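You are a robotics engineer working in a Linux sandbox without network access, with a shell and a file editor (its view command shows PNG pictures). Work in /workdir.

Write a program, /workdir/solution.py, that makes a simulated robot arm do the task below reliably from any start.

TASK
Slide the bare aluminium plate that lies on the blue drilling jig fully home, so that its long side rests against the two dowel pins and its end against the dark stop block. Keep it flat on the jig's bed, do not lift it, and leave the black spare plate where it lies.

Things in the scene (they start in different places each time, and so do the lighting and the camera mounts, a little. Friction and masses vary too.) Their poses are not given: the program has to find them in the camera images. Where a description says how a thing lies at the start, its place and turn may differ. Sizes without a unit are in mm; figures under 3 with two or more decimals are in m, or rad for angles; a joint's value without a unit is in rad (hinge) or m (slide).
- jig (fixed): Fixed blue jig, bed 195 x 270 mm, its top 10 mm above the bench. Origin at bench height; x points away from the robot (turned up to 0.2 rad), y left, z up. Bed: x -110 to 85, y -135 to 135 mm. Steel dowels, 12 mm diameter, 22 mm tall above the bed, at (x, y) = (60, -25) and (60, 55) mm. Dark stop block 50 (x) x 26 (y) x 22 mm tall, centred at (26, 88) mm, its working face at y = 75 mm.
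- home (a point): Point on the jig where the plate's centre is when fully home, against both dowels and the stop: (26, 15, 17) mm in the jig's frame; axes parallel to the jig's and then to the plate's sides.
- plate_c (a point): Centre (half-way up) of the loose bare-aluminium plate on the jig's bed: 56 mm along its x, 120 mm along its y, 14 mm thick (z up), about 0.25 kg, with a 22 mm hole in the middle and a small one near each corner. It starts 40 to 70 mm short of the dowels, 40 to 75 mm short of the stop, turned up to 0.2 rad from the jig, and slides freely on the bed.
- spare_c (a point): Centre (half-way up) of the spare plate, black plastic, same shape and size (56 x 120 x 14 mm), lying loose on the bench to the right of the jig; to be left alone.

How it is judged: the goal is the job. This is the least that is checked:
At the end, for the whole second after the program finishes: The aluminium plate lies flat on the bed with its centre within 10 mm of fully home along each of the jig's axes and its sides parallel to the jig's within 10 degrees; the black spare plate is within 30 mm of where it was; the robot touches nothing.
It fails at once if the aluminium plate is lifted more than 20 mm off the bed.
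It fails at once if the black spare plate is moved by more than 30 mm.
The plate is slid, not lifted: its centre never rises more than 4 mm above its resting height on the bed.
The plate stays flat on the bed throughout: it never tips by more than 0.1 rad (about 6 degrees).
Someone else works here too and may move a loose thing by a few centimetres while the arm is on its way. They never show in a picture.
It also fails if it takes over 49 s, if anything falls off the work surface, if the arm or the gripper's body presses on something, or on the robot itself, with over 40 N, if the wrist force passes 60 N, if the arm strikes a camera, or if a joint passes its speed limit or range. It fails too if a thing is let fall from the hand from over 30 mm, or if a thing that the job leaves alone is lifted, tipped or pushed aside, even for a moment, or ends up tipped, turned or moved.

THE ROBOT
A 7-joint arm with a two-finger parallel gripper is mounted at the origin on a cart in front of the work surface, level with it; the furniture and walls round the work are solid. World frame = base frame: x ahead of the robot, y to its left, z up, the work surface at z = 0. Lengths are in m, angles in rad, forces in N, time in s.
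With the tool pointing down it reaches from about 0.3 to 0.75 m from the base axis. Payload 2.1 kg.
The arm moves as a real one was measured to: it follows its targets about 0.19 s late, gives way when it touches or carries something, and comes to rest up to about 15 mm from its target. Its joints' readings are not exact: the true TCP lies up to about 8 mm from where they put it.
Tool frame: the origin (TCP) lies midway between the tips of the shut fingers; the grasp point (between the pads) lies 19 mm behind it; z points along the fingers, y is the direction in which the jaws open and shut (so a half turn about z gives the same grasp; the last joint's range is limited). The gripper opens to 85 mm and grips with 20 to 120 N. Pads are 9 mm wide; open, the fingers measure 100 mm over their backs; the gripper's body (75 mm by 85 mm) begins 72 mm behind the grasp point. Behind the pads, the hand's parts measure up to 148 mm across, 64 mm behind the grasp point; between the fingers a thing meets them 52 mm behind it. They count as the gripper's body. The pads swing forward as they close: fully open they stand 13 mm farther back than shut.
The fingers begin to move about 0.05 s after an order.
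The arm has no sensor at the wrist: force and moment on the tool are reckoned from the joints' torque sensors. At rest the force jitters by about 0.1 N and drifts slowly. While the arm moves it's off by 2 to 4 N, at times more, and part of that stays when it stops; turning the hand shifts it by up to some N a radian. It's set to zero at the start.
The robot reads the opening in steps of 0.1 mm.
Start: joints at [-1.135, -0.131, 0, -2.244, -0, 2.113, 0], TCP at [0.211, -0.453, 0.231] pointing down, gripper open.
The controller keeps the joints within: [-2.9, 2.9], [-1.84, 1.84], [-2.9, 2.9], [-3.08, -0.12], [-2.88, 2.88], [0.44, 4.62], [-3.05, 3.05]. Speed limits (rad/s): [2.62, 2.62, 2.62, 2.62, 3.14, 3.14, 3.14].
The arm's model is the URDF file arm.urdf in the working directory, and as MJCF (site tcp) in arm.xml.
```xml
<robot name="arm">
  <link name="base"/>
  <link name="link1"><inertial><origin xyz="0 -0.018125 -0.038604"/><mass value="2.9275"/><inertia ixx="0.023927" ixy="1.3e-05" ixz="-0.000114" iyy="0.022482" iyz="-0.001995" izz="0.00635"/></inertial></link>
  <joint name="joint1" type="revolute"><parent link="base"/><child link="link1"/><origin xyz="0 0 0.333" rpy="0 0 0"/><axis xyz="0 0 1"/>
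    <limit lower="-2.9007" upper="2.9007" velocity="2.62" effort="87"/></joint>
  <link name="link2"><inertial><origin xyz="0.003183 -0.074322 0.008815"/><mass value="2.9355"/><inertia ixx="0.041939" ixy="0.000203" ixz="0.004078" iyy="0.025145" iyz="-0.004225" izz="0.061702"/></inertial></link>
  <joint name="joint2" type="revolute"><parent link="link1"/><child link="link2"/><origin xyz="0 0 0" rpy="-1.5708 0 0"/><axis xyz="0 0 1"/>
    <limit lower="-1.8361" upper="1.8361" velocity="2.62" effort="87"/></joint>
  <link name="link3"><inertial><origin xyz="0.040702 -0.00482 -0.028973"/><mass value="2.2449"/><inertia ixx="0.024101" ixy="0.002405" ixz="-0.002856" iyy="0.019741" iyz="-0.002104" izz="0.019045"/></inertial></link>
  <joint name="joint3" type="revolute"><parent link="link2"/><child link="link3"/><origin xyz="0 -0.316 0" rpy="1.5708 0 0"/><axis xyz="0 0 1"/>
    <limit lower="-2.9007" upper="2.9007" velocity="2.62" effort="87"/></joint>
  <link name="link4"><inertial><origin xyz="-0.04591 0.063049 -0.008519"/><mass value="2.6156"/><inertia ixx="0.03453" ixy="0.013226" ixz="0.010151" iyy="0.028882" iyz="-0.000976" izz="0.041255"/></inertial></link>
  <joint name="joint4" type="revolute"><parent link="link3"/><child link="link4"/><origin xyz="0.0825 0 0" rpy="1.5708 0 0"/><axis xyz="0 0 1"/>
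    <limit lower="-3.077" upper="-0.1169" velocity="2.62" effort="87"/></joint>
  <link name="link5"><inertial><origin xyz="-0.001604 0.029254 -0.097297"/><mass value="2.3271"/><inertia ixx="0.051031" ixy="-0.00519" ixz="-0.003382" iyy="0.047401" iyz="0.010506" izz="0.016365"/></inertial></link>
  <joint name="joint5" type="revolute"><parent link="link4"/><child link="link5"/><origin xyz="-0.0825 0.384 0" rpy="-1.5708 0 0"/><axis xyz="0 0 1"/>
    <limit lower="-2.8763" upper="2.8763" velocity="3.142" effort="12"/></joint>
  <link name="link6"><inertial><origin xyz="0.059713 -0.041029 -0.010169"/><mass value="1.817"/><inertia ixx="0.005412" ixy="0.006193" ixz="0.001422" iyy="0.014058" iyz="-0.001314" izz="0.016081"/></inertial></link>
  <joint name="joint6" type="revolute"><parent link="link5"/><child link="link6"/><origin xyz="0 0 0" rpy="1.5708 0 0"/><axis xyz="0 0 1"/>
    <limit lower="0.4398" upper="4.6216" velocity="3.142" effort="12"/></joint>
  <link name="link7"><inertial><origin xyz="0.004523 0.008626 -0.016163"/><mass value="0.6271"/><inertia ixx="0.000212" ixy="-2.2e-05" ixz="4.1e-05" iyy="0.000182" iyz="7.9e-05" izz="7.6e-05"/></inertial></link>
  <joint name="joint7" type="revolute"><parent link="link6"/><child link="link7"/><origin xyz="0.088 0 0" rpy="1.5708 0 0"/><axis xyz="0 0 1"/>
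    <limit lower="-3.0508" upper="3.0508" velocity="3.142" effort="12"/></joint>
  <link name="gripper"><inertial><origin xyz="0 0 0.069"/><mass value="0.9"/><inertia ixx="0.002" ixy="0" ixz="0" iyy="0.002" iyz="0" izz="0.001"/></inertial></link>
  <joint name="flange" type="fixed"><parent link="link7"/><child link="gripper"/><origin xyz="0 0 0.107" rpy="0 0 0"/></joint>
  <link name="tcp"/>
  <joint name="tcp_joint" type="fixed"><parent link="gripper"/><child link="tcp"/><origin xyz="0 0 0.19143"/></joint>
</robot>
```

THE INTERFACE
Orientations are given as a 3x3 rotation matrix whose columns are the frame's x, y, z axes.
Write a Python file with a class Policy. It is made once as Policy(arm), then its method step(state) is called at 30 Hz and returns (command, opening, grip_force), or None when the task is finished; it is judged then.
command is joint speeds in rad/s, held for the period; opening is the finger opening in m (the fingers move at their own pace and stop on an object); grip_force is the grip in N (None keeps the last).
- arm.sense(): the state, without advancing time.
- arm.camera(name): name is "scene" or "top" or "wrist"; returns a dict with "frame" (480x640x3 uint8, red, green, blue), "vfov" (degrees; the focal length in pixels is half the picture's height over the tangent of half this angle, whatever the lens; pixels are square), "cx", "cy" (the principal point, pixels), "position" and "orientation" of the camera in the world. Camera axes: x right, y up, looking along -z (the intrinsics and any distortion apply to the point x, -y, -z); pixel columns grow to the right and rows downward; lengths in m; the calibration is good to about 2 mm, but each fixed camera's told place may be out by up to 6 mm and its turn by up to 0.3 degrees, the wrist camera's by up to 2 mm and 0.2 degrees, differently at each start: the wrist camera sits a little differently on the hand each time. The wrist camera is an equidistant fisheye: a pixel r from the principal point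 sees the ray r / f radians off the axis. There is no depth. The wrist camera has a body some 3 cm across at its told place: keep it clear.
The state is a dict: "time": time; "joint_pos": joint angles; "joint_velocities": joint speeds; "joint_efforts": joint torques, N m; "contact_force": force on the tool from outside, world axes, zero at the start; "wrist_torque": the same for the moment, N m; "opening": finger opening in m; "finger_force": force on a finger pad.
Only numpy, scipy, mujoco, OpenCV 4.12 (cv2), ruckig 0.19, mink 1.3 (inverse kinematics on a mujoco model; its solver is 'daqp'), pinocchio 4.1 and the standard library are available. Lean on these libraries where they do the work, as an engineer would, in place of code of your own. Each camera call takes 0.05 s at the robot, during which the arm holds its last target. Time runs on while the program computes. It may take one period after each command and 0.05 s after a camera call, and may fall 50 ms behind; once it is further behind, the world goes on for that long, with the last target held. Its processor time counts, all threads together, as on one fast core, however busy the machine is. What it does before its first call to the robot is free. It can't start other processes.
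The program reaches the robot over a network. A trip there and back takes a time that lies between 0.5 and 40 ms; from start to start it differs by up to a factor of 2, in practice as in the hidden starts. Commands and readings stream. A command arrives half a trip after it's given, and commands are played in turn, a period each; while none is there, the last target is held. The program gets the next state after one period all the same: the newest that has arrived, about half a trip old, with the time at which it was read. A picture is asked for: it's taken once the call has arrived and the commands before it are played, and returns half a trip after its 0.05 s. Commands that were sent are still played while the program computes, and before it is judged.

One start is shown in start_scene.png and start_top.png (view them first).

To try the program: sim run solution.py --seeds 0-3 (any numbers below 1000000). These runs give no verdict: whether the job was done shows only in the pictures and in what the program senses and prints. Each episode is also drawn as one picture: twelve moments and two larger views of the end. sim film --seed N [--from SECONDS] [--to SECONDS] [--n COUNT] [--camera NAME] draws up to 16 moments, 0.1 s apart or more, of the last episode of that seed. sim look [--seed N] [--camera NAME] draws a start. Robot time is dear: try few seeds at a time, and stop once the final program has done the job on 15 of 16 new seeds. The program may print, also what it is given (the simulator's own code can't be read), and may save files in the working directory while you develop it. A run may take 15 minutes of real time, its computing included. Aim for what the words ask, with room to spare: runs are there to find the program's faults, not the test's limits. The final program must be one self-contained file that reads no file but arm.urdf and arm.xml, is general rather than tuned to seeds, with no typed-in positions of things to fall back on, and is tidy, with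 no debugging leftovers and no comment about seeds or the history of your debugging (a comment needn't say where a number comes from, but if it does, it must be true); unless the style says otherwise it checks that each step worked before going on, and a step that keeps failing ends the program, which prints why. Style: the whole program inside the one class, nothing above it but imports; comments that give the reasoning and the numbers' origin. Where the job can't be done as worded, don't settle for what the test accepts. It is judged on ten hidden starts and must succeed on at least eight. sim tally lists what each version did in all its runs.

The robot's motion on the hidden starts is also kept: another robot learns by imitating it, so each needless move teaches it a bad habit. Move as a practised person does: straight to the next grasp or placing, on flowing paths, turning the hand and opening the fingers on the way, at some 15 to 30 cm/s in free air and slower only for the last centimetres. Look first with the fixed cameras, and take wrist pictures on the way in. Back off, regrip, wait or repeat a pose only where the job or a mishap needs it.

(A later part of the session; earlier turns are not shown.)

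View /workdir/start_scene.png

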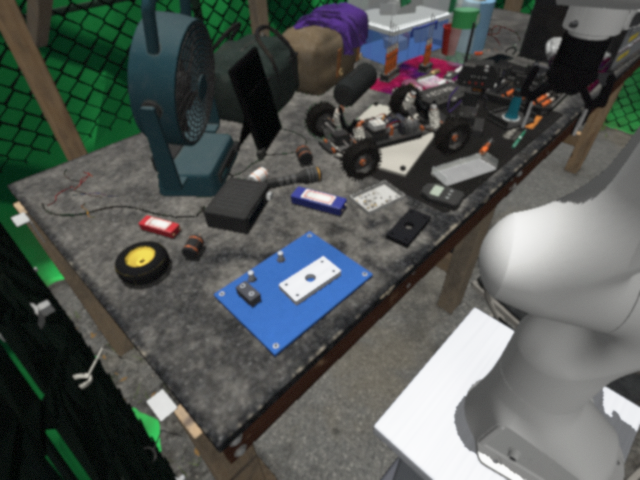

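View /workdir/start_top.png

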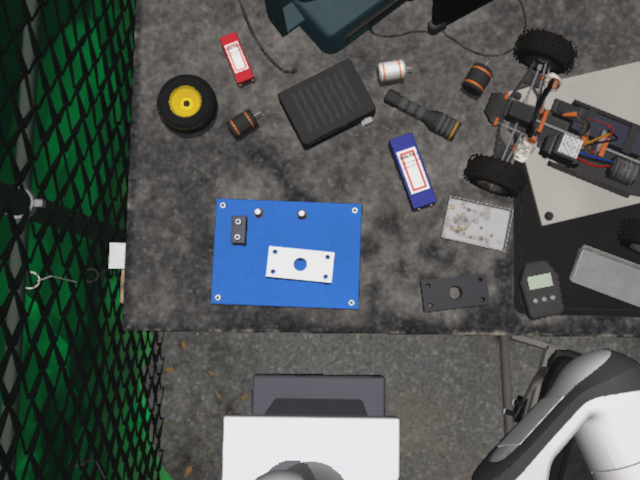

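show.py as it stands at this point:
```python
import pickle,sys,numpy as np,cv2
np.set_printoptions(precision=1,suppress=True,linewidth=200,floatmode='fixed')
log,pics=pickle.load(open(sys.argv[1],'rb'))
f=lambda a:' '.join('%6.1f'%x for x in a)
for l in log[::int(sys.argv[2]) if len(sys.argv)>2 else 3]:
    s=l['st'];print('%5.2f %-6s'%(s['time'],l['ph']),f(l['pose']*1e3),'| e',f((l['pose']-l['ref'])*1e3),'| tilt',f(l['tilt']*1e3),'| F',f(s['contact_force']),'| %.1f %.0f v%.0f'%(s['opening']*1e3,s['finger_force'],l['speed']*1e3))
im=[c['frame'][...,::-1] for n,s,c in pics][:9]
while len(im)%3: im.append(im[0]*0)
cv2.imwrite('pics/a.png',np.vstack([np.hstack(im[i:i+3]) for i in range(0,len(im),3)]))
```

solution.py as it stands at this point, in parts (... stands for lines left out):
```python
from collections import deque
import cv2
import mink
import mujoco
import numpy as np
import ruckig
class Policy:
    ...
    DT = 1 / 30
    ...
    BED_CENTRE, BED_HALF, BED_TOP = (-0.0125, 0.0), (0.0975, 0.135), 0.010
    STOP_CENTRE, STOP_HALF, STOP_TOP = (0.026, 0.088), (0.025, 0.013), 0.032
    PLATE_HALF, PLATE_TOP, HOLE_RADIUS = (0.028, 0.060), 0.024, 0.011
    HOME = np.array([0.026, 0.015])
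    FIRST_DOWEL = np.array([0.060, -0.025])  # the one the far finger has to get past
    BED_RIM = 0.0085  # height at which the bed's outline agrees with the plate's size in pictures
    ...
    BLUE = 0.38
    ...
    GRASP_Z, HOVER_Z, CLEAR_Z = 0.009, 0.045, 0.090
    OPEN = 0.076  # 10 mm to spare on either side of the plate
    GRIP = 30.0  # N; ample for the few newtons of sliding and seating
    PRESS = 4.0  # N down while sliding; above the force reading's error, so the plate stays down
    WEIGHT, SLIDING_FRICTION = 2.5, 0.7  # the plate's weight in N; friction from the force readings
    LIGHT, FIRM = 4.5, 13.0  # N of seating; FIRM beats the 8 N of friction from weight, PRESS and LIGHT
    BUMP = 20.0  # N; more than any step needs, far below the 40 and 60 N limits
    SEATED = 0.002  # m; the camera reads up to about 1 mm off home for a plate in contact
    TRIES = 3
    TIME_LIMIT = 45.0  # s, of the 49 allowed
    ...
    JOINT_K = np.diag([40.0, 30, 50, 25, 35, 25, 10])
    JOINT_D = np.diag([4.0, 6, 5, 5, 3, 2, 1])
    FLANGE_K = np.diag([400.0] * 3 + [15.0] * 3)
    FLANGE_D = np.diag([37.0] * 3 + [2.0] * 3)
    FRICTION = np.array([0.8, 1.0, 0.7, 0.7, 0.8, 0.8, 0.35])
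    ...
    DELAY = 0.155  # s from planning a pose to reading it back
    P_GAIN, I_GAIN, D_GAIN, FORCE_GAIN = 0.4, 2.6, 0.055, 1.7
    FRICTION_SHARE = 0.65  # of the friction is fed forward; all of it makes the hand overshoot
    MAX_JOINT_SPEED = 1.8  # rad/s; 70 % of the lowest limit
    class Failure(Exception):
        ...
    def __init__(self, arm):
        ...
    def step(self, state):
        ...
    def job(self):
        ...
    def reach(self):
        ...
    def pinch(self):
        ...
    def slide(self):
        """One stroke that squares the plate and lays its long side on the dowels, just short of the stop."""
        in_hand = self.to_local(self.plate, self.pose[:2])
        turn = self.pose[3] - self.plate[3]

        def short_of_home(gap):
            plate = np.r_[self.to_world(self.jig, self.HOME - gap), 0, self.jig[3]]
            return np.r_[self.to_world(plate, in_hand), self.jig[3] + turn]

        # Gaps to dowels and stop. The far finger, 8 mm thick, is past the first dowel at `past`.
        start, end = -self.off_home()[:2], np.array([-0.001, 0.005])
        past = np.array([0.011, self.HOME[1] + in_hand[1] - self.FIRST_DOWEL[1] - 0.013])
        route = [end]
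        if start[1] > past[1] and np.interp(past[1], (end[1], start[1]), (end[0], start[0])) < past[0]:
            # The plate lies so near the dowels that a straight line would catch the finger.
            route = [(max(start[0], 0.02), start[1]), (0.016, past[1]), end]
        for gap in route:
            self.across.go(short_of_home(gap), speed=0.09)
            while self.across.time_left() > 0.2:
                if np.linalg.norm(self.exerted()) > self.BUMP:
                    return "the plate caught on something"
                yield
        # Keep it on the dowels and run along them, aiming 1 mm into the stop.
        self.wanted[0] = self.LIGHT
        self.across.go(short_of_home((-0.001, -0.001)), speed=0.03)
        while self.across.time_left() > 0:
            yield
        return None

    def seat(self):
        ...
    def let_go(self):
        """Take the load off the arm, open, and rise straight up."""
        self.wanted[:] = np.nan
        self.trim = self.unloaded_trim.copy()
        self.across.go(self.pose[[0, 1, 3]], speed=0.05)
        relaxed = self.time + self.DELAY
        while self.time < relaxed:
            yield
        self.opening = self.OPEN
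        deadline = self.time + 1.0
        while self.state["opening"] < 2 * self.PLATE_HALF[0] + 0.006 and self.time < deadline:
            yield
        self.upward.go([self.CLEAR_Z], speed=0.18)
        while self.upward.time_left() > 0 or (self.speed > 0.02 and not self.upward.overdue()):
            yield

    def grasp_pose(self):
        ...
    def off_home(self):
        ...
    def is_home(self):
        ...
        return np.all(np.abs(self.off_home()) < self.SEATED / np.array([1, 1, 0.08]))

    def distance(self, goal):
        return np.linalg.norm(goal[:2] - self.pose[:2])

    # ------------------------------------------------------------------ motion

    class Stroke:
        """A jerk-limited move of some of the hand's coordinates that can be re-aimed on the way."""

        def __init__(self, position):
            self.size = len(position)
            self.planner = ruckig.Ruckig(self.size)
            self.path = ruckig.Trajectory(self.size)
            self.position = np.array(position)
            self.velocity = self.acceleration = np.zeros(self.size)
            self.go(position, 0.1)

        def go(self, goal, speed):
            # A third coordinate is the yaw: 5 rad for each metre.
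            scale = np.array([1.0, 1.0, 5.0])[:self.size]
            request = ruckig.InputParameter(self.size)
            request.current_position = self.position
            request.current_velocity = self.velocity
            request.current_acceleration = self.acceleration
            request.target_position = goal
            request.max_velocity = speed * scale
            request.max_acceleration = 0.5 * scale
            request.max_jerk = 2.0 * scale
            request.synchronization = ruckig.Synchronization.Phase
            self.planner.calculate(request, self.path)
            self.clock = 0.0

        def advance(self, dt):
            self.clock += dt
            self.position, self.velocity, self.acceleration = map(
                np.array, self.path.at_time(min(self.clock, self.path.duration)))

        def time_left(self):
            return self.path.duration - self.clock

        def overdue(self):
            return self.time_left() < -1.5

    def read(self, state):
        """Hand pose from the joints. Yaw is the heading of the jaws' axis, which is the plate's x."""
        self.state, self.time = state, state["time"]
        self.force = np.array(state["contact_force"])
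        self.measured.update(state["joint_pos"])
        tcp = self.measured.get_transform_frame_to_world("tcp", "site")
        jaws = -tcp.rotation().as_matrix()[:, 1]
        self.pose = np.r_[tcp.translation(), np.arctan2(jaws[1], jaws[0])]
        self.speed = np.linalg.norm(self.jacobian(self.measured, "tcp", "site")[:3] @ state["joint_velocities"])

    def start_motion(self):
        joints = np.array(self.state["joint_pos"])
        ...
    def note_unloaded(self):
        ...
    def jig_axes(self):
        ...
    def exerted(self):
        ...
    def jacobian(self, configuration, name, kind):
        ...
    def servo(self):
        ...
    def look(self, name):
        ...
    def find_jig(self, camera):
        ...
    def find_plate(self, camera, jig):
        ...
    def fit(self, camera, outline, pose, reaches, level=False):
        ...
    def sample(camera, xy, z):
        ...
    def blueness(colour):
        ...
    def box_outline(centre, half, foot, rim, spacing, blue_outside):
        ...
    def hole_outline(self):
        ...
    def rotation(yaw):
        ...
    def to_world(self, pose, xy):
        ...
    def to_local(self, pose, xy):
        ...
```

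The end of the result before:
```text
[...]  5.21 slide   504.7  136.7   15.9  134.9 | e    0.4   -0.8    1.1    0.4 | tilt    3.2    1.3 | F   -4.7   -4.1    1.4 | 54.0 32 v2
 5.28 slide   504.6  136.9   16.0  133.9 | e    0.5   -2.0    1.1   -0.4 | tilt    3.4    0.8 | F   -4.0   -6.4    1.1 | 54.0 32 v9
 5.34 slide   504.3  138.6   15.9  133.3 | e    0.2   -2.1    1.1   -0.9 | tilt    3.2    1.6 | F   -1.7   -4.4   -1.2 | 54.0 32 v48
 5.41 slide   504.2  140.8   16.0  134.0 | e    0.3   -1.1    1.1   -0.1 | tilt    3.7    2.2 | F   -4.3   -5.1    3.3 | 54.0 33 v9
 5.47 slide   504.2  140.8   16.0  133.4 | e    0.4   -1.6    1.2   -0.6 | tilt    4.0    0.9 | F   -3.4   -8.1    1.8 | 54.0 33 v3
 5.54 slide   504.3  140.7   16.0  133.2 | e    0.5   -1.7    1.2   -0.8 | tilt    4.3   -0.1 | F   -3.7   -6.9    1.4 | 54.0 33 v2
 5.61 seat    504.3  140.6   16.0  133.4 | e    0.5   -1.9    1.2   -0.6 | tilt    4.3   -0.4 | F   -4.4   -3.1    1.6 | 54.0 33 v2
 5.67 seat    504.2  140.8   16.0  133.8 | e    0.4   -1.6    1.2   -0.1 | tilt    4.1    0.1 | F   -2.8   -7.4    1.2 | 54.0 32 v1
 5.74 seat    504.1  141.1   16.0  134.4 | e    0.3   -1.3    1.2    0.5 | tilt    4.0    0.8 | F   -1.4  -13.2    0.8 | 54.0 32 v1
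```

```bash
cd /workdir; python - <<'E'
s=open('solution.py').read()
def rep(a,b):
    global s
    assert s.count(a)==1,a
    s=s.replace(a,b)
def between(a,b,new):
    global s
    i=s.index(a); j=s.index(b,i); s=s[:i]+new+s[j:]
between("    class Stroke:","    def read(self",'''    class Stroke:
        """The plan for some of the hand's coordinates: a sum of jerk-limited rest-to-rest moves.

        A new goal adds a move on top of those still running, so corners are rounded without a stop.
        """

        def __init__(self, position):
            self.position = np.array(position)
            self.clock = 0.0
            self.halt()

        def halt(self):
            self.origin = self.goal = self.position
            self.acceleration = np.zeros_like(self.position)
            self.moves, self.end = [], self.clock

        def go(self, goal, speed):
            size = len(goal)
            scale = np.array([1.0, 1.0, 5.0])[:size]  # a third coordinate is the yaw: 5 rad for each metre
            request = ruckig.InputParameter(size)
            request.current_position = np.zeros(size)
            request.target_position = goal - self.goal
            request.max_velocity, request.max_acceleration, request.max_jerk = np.outer((speed, 0.5, 2.0), scale)
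            request.synchronization = ruckig.Synchronization.Phase
            move = ruckig.Trajectory(size)
            ruckig.Ruckig(size).calculate(request, move)
            self.moves.append((self.clock, move))
            self.goal, self.end = np.array(goal), max(self.end, self.clock + move.duration)

        def advance(self, dt):
            self.clock += dt
            total = np.zeros((3, len(self.origin)))
            for start, move in self.moves:
                total += move.at_time(min(self.clock - start, move.duration))
            self.position, self.acceleration = self.origin + total[0], total[2]

        def time_left(self):
            return self.end - self.clock

        def overdue(self):
            return self.time_left() < -1.5

''')
rep("""        self.across.go(self.pose[[0, 1, 3]], speed=0.05)
""","""        self.across.halt()
        self.upward.halt()
        self.across.go(self.pose[[0, 1, 3]], speed=0.05)
""")
rep("while self.across.time_left() > 0.2:","while self.across.time_left() > 0.3:")
rep("""        self.wanted[0] = self.LIGHT
        self.across.go(short_of_home((-0.001, -0.001)), speed=0.03)
        while self.across.time_left() > 0:
            yield
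""","""        self.across.go(short_of_home((-0.001, -0.001)), speed=0.03)
        while self.across.time_left() > 0.05:
            if self.across.time_left() < 0.35:
                self.wanted[0] = self.LIGHT
            yield
""")
rep("# Keep it on the dowels and run along them, aiming 1 mm into the stop.","# Run along the dowels, aiming 1 mm into the stop, and lean on them as the plate arrives.")
open('solution.py','w').write(s)
E
cat solution.py tail.py > dev.py; sim run dev.py --seeds 8,10-14 | cut -c1-200; for f in $(ls data/r*|tail -6); do python show.py $f 2 | grep -E 'slide|seat' | tail -14| cut -c1-150; echo; done
```

```text
seed 8: ran (8.21 s)
  peaks (forces smoothed over 0.04 s; joint_speed as a share of its limit): {'wrist_N': 13.91, 'joint_speed': 0.29}
  printed:
    0.00 top True 47ms tcp [ 211.4 -453.7  232.1  435.9] jig [477.4  68.6   0.  114.6] plate [465.2  20.5   0.   62. ] off [-43.6 -61.5 -52.5] [0. 0. 0.]
    2.15 wrist True 29ms tcp [445.6 -22.3 113.2  90.4] jig [478.   70.    4.5 136.8] plate [466.3  20.8   4.5  85.4] off [-44.3 -62.2 -51.4] [-0.1  3.1 -0.1]
    2.97 wrist True 26ms tcp [467.3  17.7  59.8  85.8] jig [478.4  68.9   3.9 138.4] plate [466.8  20.5   3.9  87.3] off [-44.2 -61.3 -51.1] [-0.8  1.7 -0.6]
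    3.98 wrist True 28ms tcp [467.7  19.7  14.4  88. ] jig [478.5  70.6   4.6 139.9] plate [465.   21.4   4.6  87.9] off [-46.2 -61.9 -52. ] [-3.5  1.8 15.8]
    5.47 wrist True 32ms tcp [506.4  86.7  15.5 137.3] jig [480.2  69.4   4.5 139.5] plate [503.5  87.5   4.5 140.1] off [-0.4 -0.3  0.6] [ -1.6 -11.4   2.5]
    6.86 wrist True 41ms tcp [506.8  87.8  87.2 140.1] jig [480.3  68.2   4.1 137.7] plate [503.8  85.7   4.1 135.7] off [-0.3 -0.9 -2. ] [-0.3  1.5 -0.5]
    Plate is home: off by -0.3 and -0.9 mm, -0.1 degrees.
    data/r1799219836148.pkl
seed 10: ran (8.47 s, 0.23 s of it while the program computed)
  peaks (forces smoothed over 0.04 s; joint_speed as a share of its limit): {'wrist_N': 15.84, 'joint_speed': 0.3}
  printed:
    0.00 top True 634ms tcp [ 211.4 -453.7  232.1  436. ] jig [ 513.3   79.2    0.  -142.2] plate [477.4  28.6   0.   -4.6] off [-54.4 -70.2 137.6] [0. 0. 0.]
    2.38 wrist True 27ms tcp [459.  -11.2 110.9  25.5] jig [ 511.8   74.8    3.1 -117.2] plate [476.6  23.2   3.1  20.1] off [-54.9 -70.4 137.3] [0.2 0.2 0.9]
    3.19 wrist True 27ms tcp [477.1  20.6  58.1  21.6] jig [ 512.7   75.3    3.3 -115.6] plate [477.6  23.7   3.3  21.6] off [-54.9 -70.3 137.1] [-0.3  0.8  1. ]
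    4.21 wrist True 34ms tcp [479.7  23.   14.7  19.7] jig [ 512.8   76.9    3.7 -114.9] plate [476.3  24.8   3.7  23.5] off [-56.3 -71.  138.5] [-3.  -0.4 15.4]
    5.76 wrist True 47ms tcp [ 543.6   85.7   16.2 -116.9] jig [ 514.8   75.3    3.7 -114.1] plate [ 540.4   87.1    3.7 -111.9] off [-1.9 -0.4  2.1] [ -5.8 -11.9   3.6]
    7.12 wrist True 28ms tcp [ 544.5   87.    87.2 -116.3] jig [ 514.5   74.1    3.3 -116.9] plate [ 540.1   85.4    3.3 -115.9] off [-1.9 -0.8  1. ] [ 0.   0.7 -0.3]
    Plate is home: off by -1.9 and -0.8 mm, 0.1 degrees.
    data/r1799219841965.pkl
seed 11: ran (8.52 s, 0.22 s of it while the program computed)
  peaks (forces smoothed over 0.04 s; joint_speed as a share of its limit): {'wrist_N': 14.67, 'joint_speed': 0.35}
  printed:
    0.00 top True 654ms tcp [ 211.4 -453.7  232.1  436. ] jig [ 470.5   30.4    0.  -188.7] plate [ 427.    11.     0.  -334.6] off [ -65.1  -42.2 -146. ] [0. 0. 0.]
    2.27 wrist True 37ms tcp [ 408.5  -34.   115.1 -264.8] jig [ 481.3   31.1    3.9 -169. ] plate [ 437.2   10.5    3.9 -319.1] off [ -66.1  -42.8 -150.1] [-0.6  0.5  1.4]
    3.12 wrist True 43ms tcp [ 437.8    7.5   58.7 -316.1] jig [ 480.8   30.3    2.6 -164.2] plate [ 437.     9.7    2.6 -311.7] off [ -65.9  -42.6 -147.5] [-1.4  0.3  0.6]
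    4.17 wrist True 35ms tcp [ 437.4    9.    12.9 -312.1] jig [ 481.3   31.     3.7 -163.6] plate [ 437.    10.9    3.7 -312.6] off [ -66.4  -42.1 -149. ] [-4.7  1.4 19.5]
    5.78 wrist True 36ms tcp [ 510.2   38.9   14.2 -165.6] jig [ 482.1   29.5    3.6 -163. ] plate [ 509.    40.     3.6 -163.3] off [-1.2 -0.3 -0.4] [ -6.4 -13.2   3.8]
    7.17 wrist True 33ms tcp [ 511.    39.9   87.2 -161.8] jig [ 481.9   28.3    3.2 -165.2] plate [ 508.7   38.2    3.2 -167.9] off [-1.2 -0.8 -2.7] [-1.5  1.   0.5]
    Plate is home: off by -1.2 and -0.8 mm, -0.2 degrees.
    data/r1799219842905.pkl
seed 12: ran (8.47 s, 0.07 s of it while the program computed)
  peaks (forces smoothed over 0.04 s; joint_speed as a share of its limit): {'wrist_N': 13.16, 'joint_speed': 0.34}
  printed:
    0.00 top True 277ms tcp [ 211.4 -453.7  232.1  435.9] jig [ 482.3  121.7    0.  -131.7] plate [ 442.5   74.9    0.  -283.1] off [ -59.3  -66.7 -151.4] [0. 0. 0.]
    2.35 wrist True 33ms tcp [ 425.4   29.   109.7 -226.3] jig [ 482.4  118.6    5.5 -106.3] plate [ 443.2   70.1    5.5 -259. ] off [ -59.9  -67.4 -152.7] [-1.8  0.9  0.8]
    3.17 wrist True 28ms tcp [ 444.3   67.3   59.5 -256.3] jig [ 483.3  119.9    5.5 -104.8] plate [ 444.2   71.1    5.5 -258.7] off [ -59.8  -67.6 -153.9] [-0.2  0.6  0.6]
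    4.15 wrist True 33ms tcp [ 444.3   70.3   15.8 -258.4] jig [ 483.6  120.9    5.5 -103.3] plate [ 442.6   72.4    5.5 -255.2] off [ -61.8  -67.4 -152. ] [-4.9  1.7 14.5]
    5.73 wrist True 33ms tcp [ 514.1  129.2   17.3 -108.6] jig [ 484.7  118.4    5.7 -104. ] plate [ 511.9  130.5    5.7 -104.2] off [-0.2 -0.2 -0.3] [ -4.7 -11.1  -0.1]
    7.12 wrist True 33ms tcp [ 514.9  131.1   87.3 -107.8] jig [ 484.7  117.3    5.3 -105.8] plate [ 511.7  128.5    5.3 -107.5] off [-0.3 -0.9 -1.7] [0.2 1.9 0.8]
    Plate is home: off by -0.3 and -0.9 mm, -0.1 degrees.
    data/r1799219836831.pkl
seed 13: ran (8.57 s)
  peaks (forces smoothed over 0.04 s; joint_speed as a share of its limit): {'wrist_N': 13.99, 'joint_speed': 0.36}
  printed:
    0.00 top True 43ms tcp [ 211.4 -453.7  232.1  436. ] jig [506.  123.7   0.  -97.4] plate [ 461.9  100.8    0.  -303.9] off [ -67.7  -42.1 -206.5] [0. 0. 0.]
    2.45 wrist True 29ms tcp [ 445.8   57.7  106.  -253.8] jig [503.9 122.1   5.1 -73.2] plate [ 460.1   97.9    5.1 -272.7] off [ -68.   -42.4 -199.4] [2.9 3.2 0.7]
    3.23 wrist True 41ms tcp [ 460.9   94.9   59.5 -270.2] jig [505.1 122.    4.8 -71.4] plate [ 461.2   98.3    4.8 -270.4] off [ -68.1  -41.7 -199. ] [2.5 2.6 0.5]
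    4.22 wrist True 20ms tcp [ 460.7   97.5   15.  -272.9] jig [505.1 123.4   5.4 -69.8] plate [ 460.4   99.7    5.4 -267.1] off [ -68.9  -41.7 -197.3] [-3.1  2.7 17. ]
    5.83 wrist True 34ms tcp [533.1 132.8  16.4 -77.7] jig [505.7 121.3   5.7 -70.5] plate [532.3 134.4   5.7 -70.4] off [-0.4 -0.1  0.1] [ -0.5 -10.9   2.1]
    7.22 wrist True 31ms tcp [534.  134.9  87.3 -76.1] jig [505.7 120.1   5.1 -72.8] plate [532.2 132.5   5.1 -73.4] off [-0.4 -0.7 -0.5] [3.4 1.8 0.6]
    Plate is home: off by -0.4 and -0.7 mm, -0.0 degrees.
    data/r1799219865814.pkl
seed 14: ran (9.29 s)
  peaks (forces smoothed over 0.04 s; joint_speed as a share of its limit): {'wrist_N': 15.54, 'joint_speed': 0.27}
  printed:
    0.00 top True 71ms tcp [ 211.4 -453.7  232.1  435.9] jig [521.5  13.9   0.  147.9] plate [503.4 -29.8   0.  231.8] off [-50.4 -55.6  83.9] [0. 0. 0.]
    1.98 wrist True 27ms tcp [479.8 -70.  116.7 245.7] jig [523.4   4.7   4.3 166.4] plate [505.6 -39.5   4.3 254.7] off [-50.9 -55.6  88.3] [-0.   0.9 -0.8]
    2.83 wrist True 23ms tcp [506.  -42.   57.9 254.6] jig [524.6   5.2   4.8 168. ] plate [506.8 -39.1   4.8 253.2] off [-51.  -55.6  85.2] [-1.3 -0.2 -0.7]
    3.85 wrist True 25ms tcp [507.6 -39.1  15.7 251.5] jig [524.6   5.5   4.8 168. ] plate [505.8 -38.8   4.8 253.3] off [-51.9 -55.5  85.3] [-3.7  0.4 13.6]
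    5.30 wrist False 25ms tcp [551.1  24.6  16.7 166.8] jig [524.6   5.5   4.8 168. ] plate [505.8 -38.8   4.8 253.3] off [-51.9 -55.5  85.3] [ -2.8 -13.2   3.5]
    5.56 wrist False 32ms tcp [551.1  24.6  16.7 166.6] jig [524.6   5.5   4.8 168. ] plate [505.8 -38.8   4.8 253.3] off [-51.9 -55.5  85.3] [ -2.9 -14.2   3.4]
    5.81 wrist False 35ms tcp [551.   24.6  16.7 166.4] jig [524.6   5.5   4.8 168. ] plate [505.8 -38.8   4.8 253.3] off [-51.9 -55.5  85.3] [ -2.3 -13.7   3.1]
    6.06 wrist False 32ms tcp [551.   24.6  16.7 166.3] jig [524.6   5.5   4.8 168. ] plate [505.8 -38.8   4.8 253.3] off [-51.9 -55.5  85.3] [ -2.2 -13.5   3.1]
    6.31 wrist False 33ms tcp [551.   24.6  16.6 166.2] jig [524.6   5.5   4.8 168. ] plate [505.8 -38.8   4.8 253.3] off [-51.9 -55.5  85.3] [ -2.8 -13.2   3.3]
    6.56 wrist False 34ms tcp [551.   24.6  16.6 166.1] jig [524.6   5.5   4.8 168. ] plate [505.8 -38.8   4.8 253.3] off [-51.9 -55.5  85.3] [ -3.  -13.2   3.2]
    7.94 wrist True 45ms tcp [551.5  25.6  87.3 168.4] jig [526.7   4.5   4.2 167.3] plate [549.6  22.9   4.2 163.3] off [-0.4 -0.7 -4. ] [-0.4  0.3 -0.3]
    Plate is home: off by -0.4 and -0.7 mm, -0.2 degrees.
    data/r1799219870405.pkl
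seed 8 drawn, picture: /workdir/pics/film_25_8.png
seed 10 drawn, picture: /workdir/pics/film_25_10.png
seed 11 drawn, picture: /workdir/pics/film_25_11.png
seed 12 drawn, picture: /workdir/pics/film_25_12.png
seed 13 drawn, picture: /workdir/pics/film_25_13.png
seed 14 drawn, picture: /workdir/pics/film_25_14.png
6 run
 4.54 slide   480.6   45.6   15.3  112.1 | e   -8.0   -9.1    0.8   -4.2 | tilt    7.5    0.8 | F   -3.0   -0.1    3.6 | 54.0 33 v96
 4.61 slide   484.2   50.9   15.2  116.8 | e   -8.2   -9.8    0.8   -4.6 | tilt    6.0    0.9 | F   -3.6   -0.5    3.5 | 54.0 33 v97
 4.67 slide   488.1   56.2   15.3  121.2 | e   -8.2  -10.5    0.8   -5.2 | tilt    5.0    1.0 | F   -3.0   -0.2    4.0 | 54.0 33 v100
 4.74 slide   492.0   61.6   15.3  125.8 | e   -7.9  -10.8    0.9   -5.4 | tilt    4.7    1.2 | F   -2.6    0.4    3.4 | 54.0 33 v101
 4.81 slide   495.9   67.0   15.3  130.2 | e   -7.0  -10.1    0.9   -5.0 | tilt    4.4    1.3 | F   -2.4    0.7    3.1 | 54.0 33 v102
 4.88 slide   499.5   72.3   15.4  134.4 | e   -5.5   -8.5    0.9   -3.7 | tilt    4.0    1.4 | F   -1.8    0.2    2.6 | 54.0 33 v90
 4.94 slide   502.5   76.7   15.4  138.4 | e   -3.4   -6.9    0.9   -1.1 | tilt    3.4    1.5 | F   -2.1    0.2    4.1 | 54.0 33 v68
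 5.01 slide   504.3   80.0   15.3  141.5 | e   -1.8   -5.8    0.9    1.6 | tilt    2.2    1.5 | F   -2.3   -0.1    4.5 | 54.0 33 v46
 5.08 slide   505.5   83.2   15.4  142.4 | e   -0.3   -4.3    1.0    2.4 | tilt    3.0    2.7 | F   -1.3   -0.4    1.9 | 54.0 33 v63
 5.14 slide   506.3   86.4   15.5  142.1 | e    0.6   -2.0    1.1    2.1 | tilt    3.9    3.5 | F   -4.3   -8.3    7.4 | 54.1 33 v19
 5.21 slide   506.4   86.2   15.5  140.6 | e    0.7   -2.4    1.1    0.6 | tilt    4.2    2.3 | F   -2.2   -3.3    2.2 | 54.0 33 v5
 5.28 seat    506.4   86.1   15.5  140.1 | e    0.8   -2.6    1.1    0.2 | tilt    4.4    1.2 | F   -2.5   -0.6    2.1 | 54.0 33 v1
 5.34 seat    506.5   86.3   15.5  139.1 | e    0.8   -2.4    1.1   -0.8 | tilt    4.6    0.8 | F   -1.6   -4.0    1.6 | 54.0 33 v5
 5.41 seat    506.5   86.6   15.5  138.0 | e    0.8   -2.1    1.1   -2.0 | tilt    4.7    0.7 | F   -1.7   -9.3    2.2 | 54.0 33 v3

 4.80 slide   476.0   97.3   16.8 -190.4 | e  -10.7   -7.6    1.0  -25.1 | tilt    7.6    1.6 | F   -4.0    0.2    2.9 | 53.8 33 v111
 4.87 slide   481.9  101.6   16.8 -177.7 | e  -10.8   -8.0    1.0  -25.6 | tilt    6.9    1.9 | F   -4.5   -1.3    3.2 | 53.8 33 v109
 4.93 slide   487.7  106.0   16.9 -165.1 | e  -11.0   -8.4    1.1  -26.1 | tilt    6.2    2.0 | F   -4.4   -0.8    3.4 | 53.8 33 v108
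 5.00 slide   493.3  110.3   16.9 -152.6 | e  -10.9   -8.5    1.1  -25.7 | tilt    5.4    1.9 | F   -3.5   -0.6    3.2 | 53.8 33 v109
 5.07 slide   498.9  114.7   17.0 -140.2 | e   -9.8   -7.8    1.2  -23.3 | tilt    4.8    2.0 | F   -3.2   -0.6    3.0 | 53.8 33 v105
 5.13 slide   504.2  118.7   17.0 -128.9 | e   -7.5   -6.4    1.2  -18.4 | tilt    4.5    2.0 | F   -3.0   -0.3    2.5 | 53.8 33 v94
 5.20 slide   508.5  122.1   17.1 -119.7 | e   -4.6   -5.3    1.3  -12.3 | tilt    4.2    2.1 | F   -3.0   -0.5    3.3 | 53.8 33 v71
 5.27 slide   511.2  124.7   17.1 -114.1 | e   -2.5   -4.7    1.3   -7.6 | tilt    3.3    2.1 | F   -2.5   -0.7    3.8 | 53.8 33 v45
 5.33 slide   513.3  127.6   17.2 -111.6 | e   -0.7   -3.4    1.4   -5.2 | tilt    4.6    3.5 | F   -2.7   -0.7    0.1 | 53.8 32 v67
 5.40 slide   514.1  128.9   17.2 -109.7 | e   -0.0   -3.1    1.4   -3.3 | tilt    3.8    2.2 | F   -5.9   -5.4    2.8 | 53.8 33 v2
 5.47 slide   514.1  128.8   17.2 -109.4 | e   -0.0   -3.4    1.4   -2.9 | tilt    3.9    0.7 | F   -6.4   -4.7    3.2 | 53.8 33 v1
 5.53 seat    514.1  128.7   17.3 -109.6 | e    0.0   -3.5    1.5   -3.2 | tilt    4.1    0.0 | F   -6.8   -2.4    2.5 | 53.8 33 v3
 5.60 seat    514.1  128.8   17.3 -109.5 | e   -0.0   -3.4    1.5   -3.0 | tilt    4.0    0.1 | F   -5.6   -4.6    1.9 | 53.8 33 v1
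 5.67 seat    514.0  129.1   17.3 -108.9 | e   -0.1   -3.1    1.5   -2.5 | tilt    3.9    0.8 | F   -4.6   -9.4    0.4 | 53.8 32 v2

 4.83 slide   505.3   48.9   15.5  -36.9 | e  -11.7   -9.2    0.8   25.1 | tilt    5.5    0.8 | F   -4.2   -2.0    3.5 | 54.0 33 v118
 4.89 slide   511.0   54.0   15.6  -49.4 | e  -12.1   -9.3    0.9   25.3 | tilt    4.0    0.8 | F   -4.4   -1.9    3.7 | 54.0 33 v111
 4.96 slide   516.5   58.7   15.7  -61.9 | e  -12.5   -9.8    1.0   25.4 | tilt    2.5    0.7 | F   -4.0   -1.5    3.7 | 54.0 33 v110
 5.03 slide   522.0   63.3   15.8  -74.5 | e  -12.6  -10.1    1.1   24.6 | tilt    1.5    0.7 | F   -3.8   -2.0    3.7 | 54.0 33 v107
 5.09 slide   527.5   68.0   15.9  -86.8 | e  -11.6   -9.4    1.1   21.9 | tilt    1.0    0.7 | F   -3.9   -1.5    3.6 | 54.0 33 v107
 5.16 slide   532.7   72.3   15.9  -98.2 | e   -9.4   -8.0    1.2   16.7 | tilt    0.6    0.6 | F   -4.1   -2.3    4.5 | 54.0 33 v96
 5.22 slide   537.0   76.0   16.0 -107.4 | e   -6.6   -6.6    1.2   10.4 | tilt    0.1    0.4 | F   -4.0   -2.2    4.4 | 54.0 33 v73
 5.29 slide   539.8   78.8   16.0 -113.3 | e   -4.5   -5.8    1.3    5.4 | tilt   -0.7    0.1 | F   -3.4   -2.8    4.3 | 54.0 33 v50
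 5.36 slide   541.8   81.8   16.1 -116.0 | e   -2.6   -4.4    1.4    2.8 | tilt    0.7    1.3 | F   -2.2   -2.6    1.4 | 54.0 33 v69
 5.42 slide   543.6   85.5   16.1 -114.9 | e   -0.9   -1.7    1.3    3.9 | tilt    2.1    2.6 | F   -7.1  -14.1   12.2 | 54.0 34 v9
 5.49 slide   543.6   85.2   16.1 -116.1 | e   -1.0   -2.2    1.4    2.7 | tilt    1.6    0.7 | F   -5.2   -4.1    4.6 | 54.0 33 v3
 5.56 seat    543.6   85.1   16.1 -116.7 | e   -0.9   -2.4    1.4    2.1 | tilt    1.8   -0.7 | F   -5.8   -1.5    4.3 | 54.0 33 v1
 5.62 seat    543.6   85.3   16.1 -117.3 | e   -1.0   -2.2    1.4    1.5 | tilt    2.0   -1.3 | F   -5.6   -4.6    4.0 | 54.0 33 v5
 5.69 seat    543.6   85.6   16.2 -116.9 | e   -1.0   -1.9    1.4    1.9 | tilt    2.1   -1.0 | F   -5.4   -9.8    3.5 | 54.0 33 v4

 4.88 slide   473.5   23.1   13.9 -237.5 | e  -11.9   -3.2    1.0  -24.0 | tilt    6.1    0.2 | F   -3.6    0.1    4.7 | 54.1 33 v94
 4.95 slide   479.2   24.9   13.9 -225.7 | e  -12.2   -3.4    1.0  -24.5 | tilt    5.2    0.3 | F   -4.3   -0.5    3.7 | 54.1 33 v90
 5.02 slide   484.9   26.6   13.9 -214.0 | e  -12.5   -3.7    1.0  -24.7 | tilt    4.2    0.4 | F   -5.1   -0.9    4.2 | 54.1 33 v88
 5.08 slide   490.5   28.5   13.9 -202.4 | e  -12.1   -3.7    1.0  -23.8 | tilt    3.2    0.4 | F   -5.3   -1.1    4.6 | 54.1 33 v88
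 5.15 slide   496.0   30.2   14.0 -191.0 | e  -10.7   -3.4    1.1  -20.6 | tilt    2.6    0.5 | F   -4.8   -0.9    4.5 | 54.1 33 v86
 5.22 slide   501.1   31.8   14.0 -180.9 | e   -8.1   -3.3    1.1  -15.4 | tilt    2.3    0.5 | F   -4.5   -1.8    4.3 | 54.1 33 v72
 5.28 slide   505.0   33.3   14.0 -173.3 | e   -5.4   -3.6    1.1   -9.8 | tilt    1.8    0.7 | F   -3.6   -1.6    4.7 | 54.1 33 v52
 5.35 slide   507.4   35.0   14.1 -169.1 | e   -3.5   -3.7    1.2   -6.1 | tilt    1.6    1.1 | F   -3.9   -2.7    2.5 | 54.1 33 v51
 5.42 slide   509.8   38.3   14.2 -167.0 | e   -1.4   -1.8    1.3   -4.0 | tilt    3.9    2.8 | F   -2.3   -2.5    1.9 | 54.1 33 v72
 5.48 slide   510.2   38.5   14.2 -166.7 | e   -1.0   -2.1    1.3   -3.6 | tilt    3.2    1.1 | F   -6.9   -6.7    5.9 | 54.1 33 v4
 5.55 seat    510.3   38.4   14.2 -166.5 | e   -1.0   -2.2    1.3   -3.5 | tilt    3.3   -0.2 | F   -7.0   -5.4    4.9 | 54.1 33 v2
 5.62 seat    510.2   38.3   14.2 -166.6 | e   -1.0   -2.4    1.3   -3.5 | tilt    3.2   -0.6 | F   -6.7   -1.7    5.1 | 54.1 33 v5
 5.68 seat    510.2   38.7   14.2 -166.0 | e   -1.0   -2.0    1.3   -3.0 | tilt    3.3   -0.1 | F   -6.3   -9.4    4.0 | 54.1 33 v3
 5.75 seat    510.2   38.8   14.2 -165.7 | e   -1.0   -1.8    1.3   -2.6 | tilt    3.4    0.4 | F   -6.3  -12.6    3.9 | 54.1 33 v2

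 4.93 slide   499.0  115.0   16.0 -172.2 | e  -10.7   -4.1    1.0  -32.5 | tilt    6.4    1.3 | F   -0.9    1.5    3.5 | 54.0 33 v92
 5.00 slide   504.4  117.2   16.0 -156.5 | e  -11.2   -4.5    1.0  -33.0 | tilt    5.2    1.2 | F   -1.2    1.4    4.1 | 54.0 33 v87
 5.07 slide   509.9  119.5   16.1 -140.8 | e  -11.6   -4.7    1.0  -33.0 | tilt    4.0    1.0 | F   -1.1    1.2    4.3 | 54.0 33 v86
 5.13 slide   515.5  121.8   16.1 -125.4 | e  -11.1   -4.6    1.1  -31.3 | tilt    3.6    0.9 | F   -1.1    0.9    4.2 | 54.0 33 v91
 5.20 slide   521.1  124.0   16.2 -110.4 | e   -9.3   -4.1    1.2  -26.6 | tilt    3.5    0.9 | F   -1.0    1.1    4.0 | 54.0 33 v87
 5.27 slide   525.9  126.0   16.2  -97.4 | e   -6.6   -3.7    1.2  -19.2 | tilt    3.2    0.9 | F   -1.7    1.5    4.5 | 54.0 33 v70
 5.33 slide   529.4  127.6   16.2  -88.0 | e   -4.0   -3.9    1.2  -12.0 | tilt    2.5    1.1 | F   -1.5    0.4    5.2 | 54.0 33 v46
 5.40 slide   531.3  129.5   16.3  -82.8 | e   -2.4   -3.8    1.3   -7.2 | tilt    2.1    1.6 | F    0.2    0.0    2.0 | 54.0 32 v52
 5.47 slide   533.1  132.7   16.3  -79.9 | e   -0.7   -2.0    1.3   -4.3 | tilt    3.8    3.2 | F   -3.4  -12.7   11.1 | 54.0 33 v5
 5.53 slide   533.2  132.5   16.4  -78.9 | e   -0.6   -2.8    1.4   -3.3 | tilt    2.9    0.8 | F   -2.7   -4.9    4.3 | 54.0 33 v5
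 5.60 seat    533.2  132.4   16.4  -78.8 | e   -0.6   -2.9    1.4   -3.2 | tilt    3.3   -0.4 | F   -2.7   -4.1    3.8 | 54.0 33 v2
 5.67 seat    533.2  132.2   16.4  -79.0 | e   -0.6   -3.1    1.3   -3.4 | tilt    3.2   -1.0 | F   -2.8   -0.3    3.7 | 54.0 33 v1
 5.73 seat    533.1  132.6   16.4  -78.4 | e   -0.7   -2.7    1.4   -2.8 | tilt    3.2   -0.2 | F   -0.9   -7.3    2.3 | 54.0 33 v2
 5.80 seat    533.1  132.8   16.4  -77.8 | e   -0.7   -2.5    1.4   -2.3 | tilt    3.1    0.5 | F   -0.5  -10.3    2.0 | 54.0 33 v2

 5.46 seat    551.1   24.7   16.7  166.8 | e    0.8   -0.6    1.0    0.6 | tilt    5.2   -0.8 | F   -3.1  -14.2    3.7 | 54.0 33 v0
 5.53 seat    551.1   24.6   16.7  166.7 | e    0.8   -0.7    1.0    0.6 | tilt    5.2   -1.1 | F   -2.9  -14.3    3.6 | 54.0 33 v2
 5.64 seat    551.1   24.6   16.7  166.6 | e    0.8   -0.7    0.9    0.4 | tilt    5.1   -0.8 | F   -2.6  -14.0    3.2 | 54.0 33 v1
 5.71 seat    551.1   24.6   16.7  166.6 | e    0.7   -0.7    0.9    0.4 | tilt    5.1   -0.6 | F   -2.5  -14.0    3.2 | 54.0 33 v4
 5.78 seat    551.0   24.6   16.7  166.5 | e    0.7   -0.7    0.9    0.4 | tilt    5.1   -0.8 | F   -2.3  -13.8    3.1 | 54.0 33 v1
 5.89 seat    551.0   24.6   16.7  166.4 | e    0.7   -0.7    0.9    0.3 | tilt    5.2   -0.7 | F   -2.1  -13.7    3.2 | 54.0 33 v3
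 5.96 seat    551.0   24.6   16.7  166.5 | e    0.7   -0.7    0.9    0.3 | tilt    5.2   -0.6 | F   -2.1  -13.6    3.1 | 54.0 33 v1
 6.03 seat    551.0   24.6   16.7  166.4 | e    0.7   -0.7    0.9    0.2 | tilt    5.1   -0.8 | F   -2.1  -13.6    3.2 | 54.0 33 v1
 6.14 seat    551.0   24.6   16.6  166.3 | e    0.7   -0.7    0.9    0.1 | tilt    4.4   -0.6 | F   -2.5  -13.5    3.2 | 54.0 33 v2
 6.21 seat    551.0   24.6   16.6  166.3 | e    0.7   -0.7    0.9    0.2 | tilt    3.9   -0.5 | F   -2.6  -13.4    3.2 | 54.0 33 v2
 6.28 seat    551.0   24.6   16.6  166.3 | e    0.7   -0.7    0.9    0.1 | tilt    3.7   -0.6 | F   -2.7  -13.3    3.3 | 54.0 33 v3
 6.39 seat    551.0   24.6   16.7  166.2 | e    0.7   -0.7    0.9    0.0 | tilt    3.3   -0.5 | F   -2.9  -13.3    3.3 | 54.0 33 v3
 6.46 seat    551.0   24.6   16.6  166.2 | e    0.7   -0.7    0.9    0.1 | tilt    2.9   -0.4 | F   -2.9  -13.2    3.2 | 54.0 33 v1
 6.53 seat    551.0   24.6   16.6  166.2 | e    0.7   -0.7    0.9    0.1 | tilt    2.7   -0.6 | F   -2.9  -13.2    3.2 | 54.0 33 v1
```

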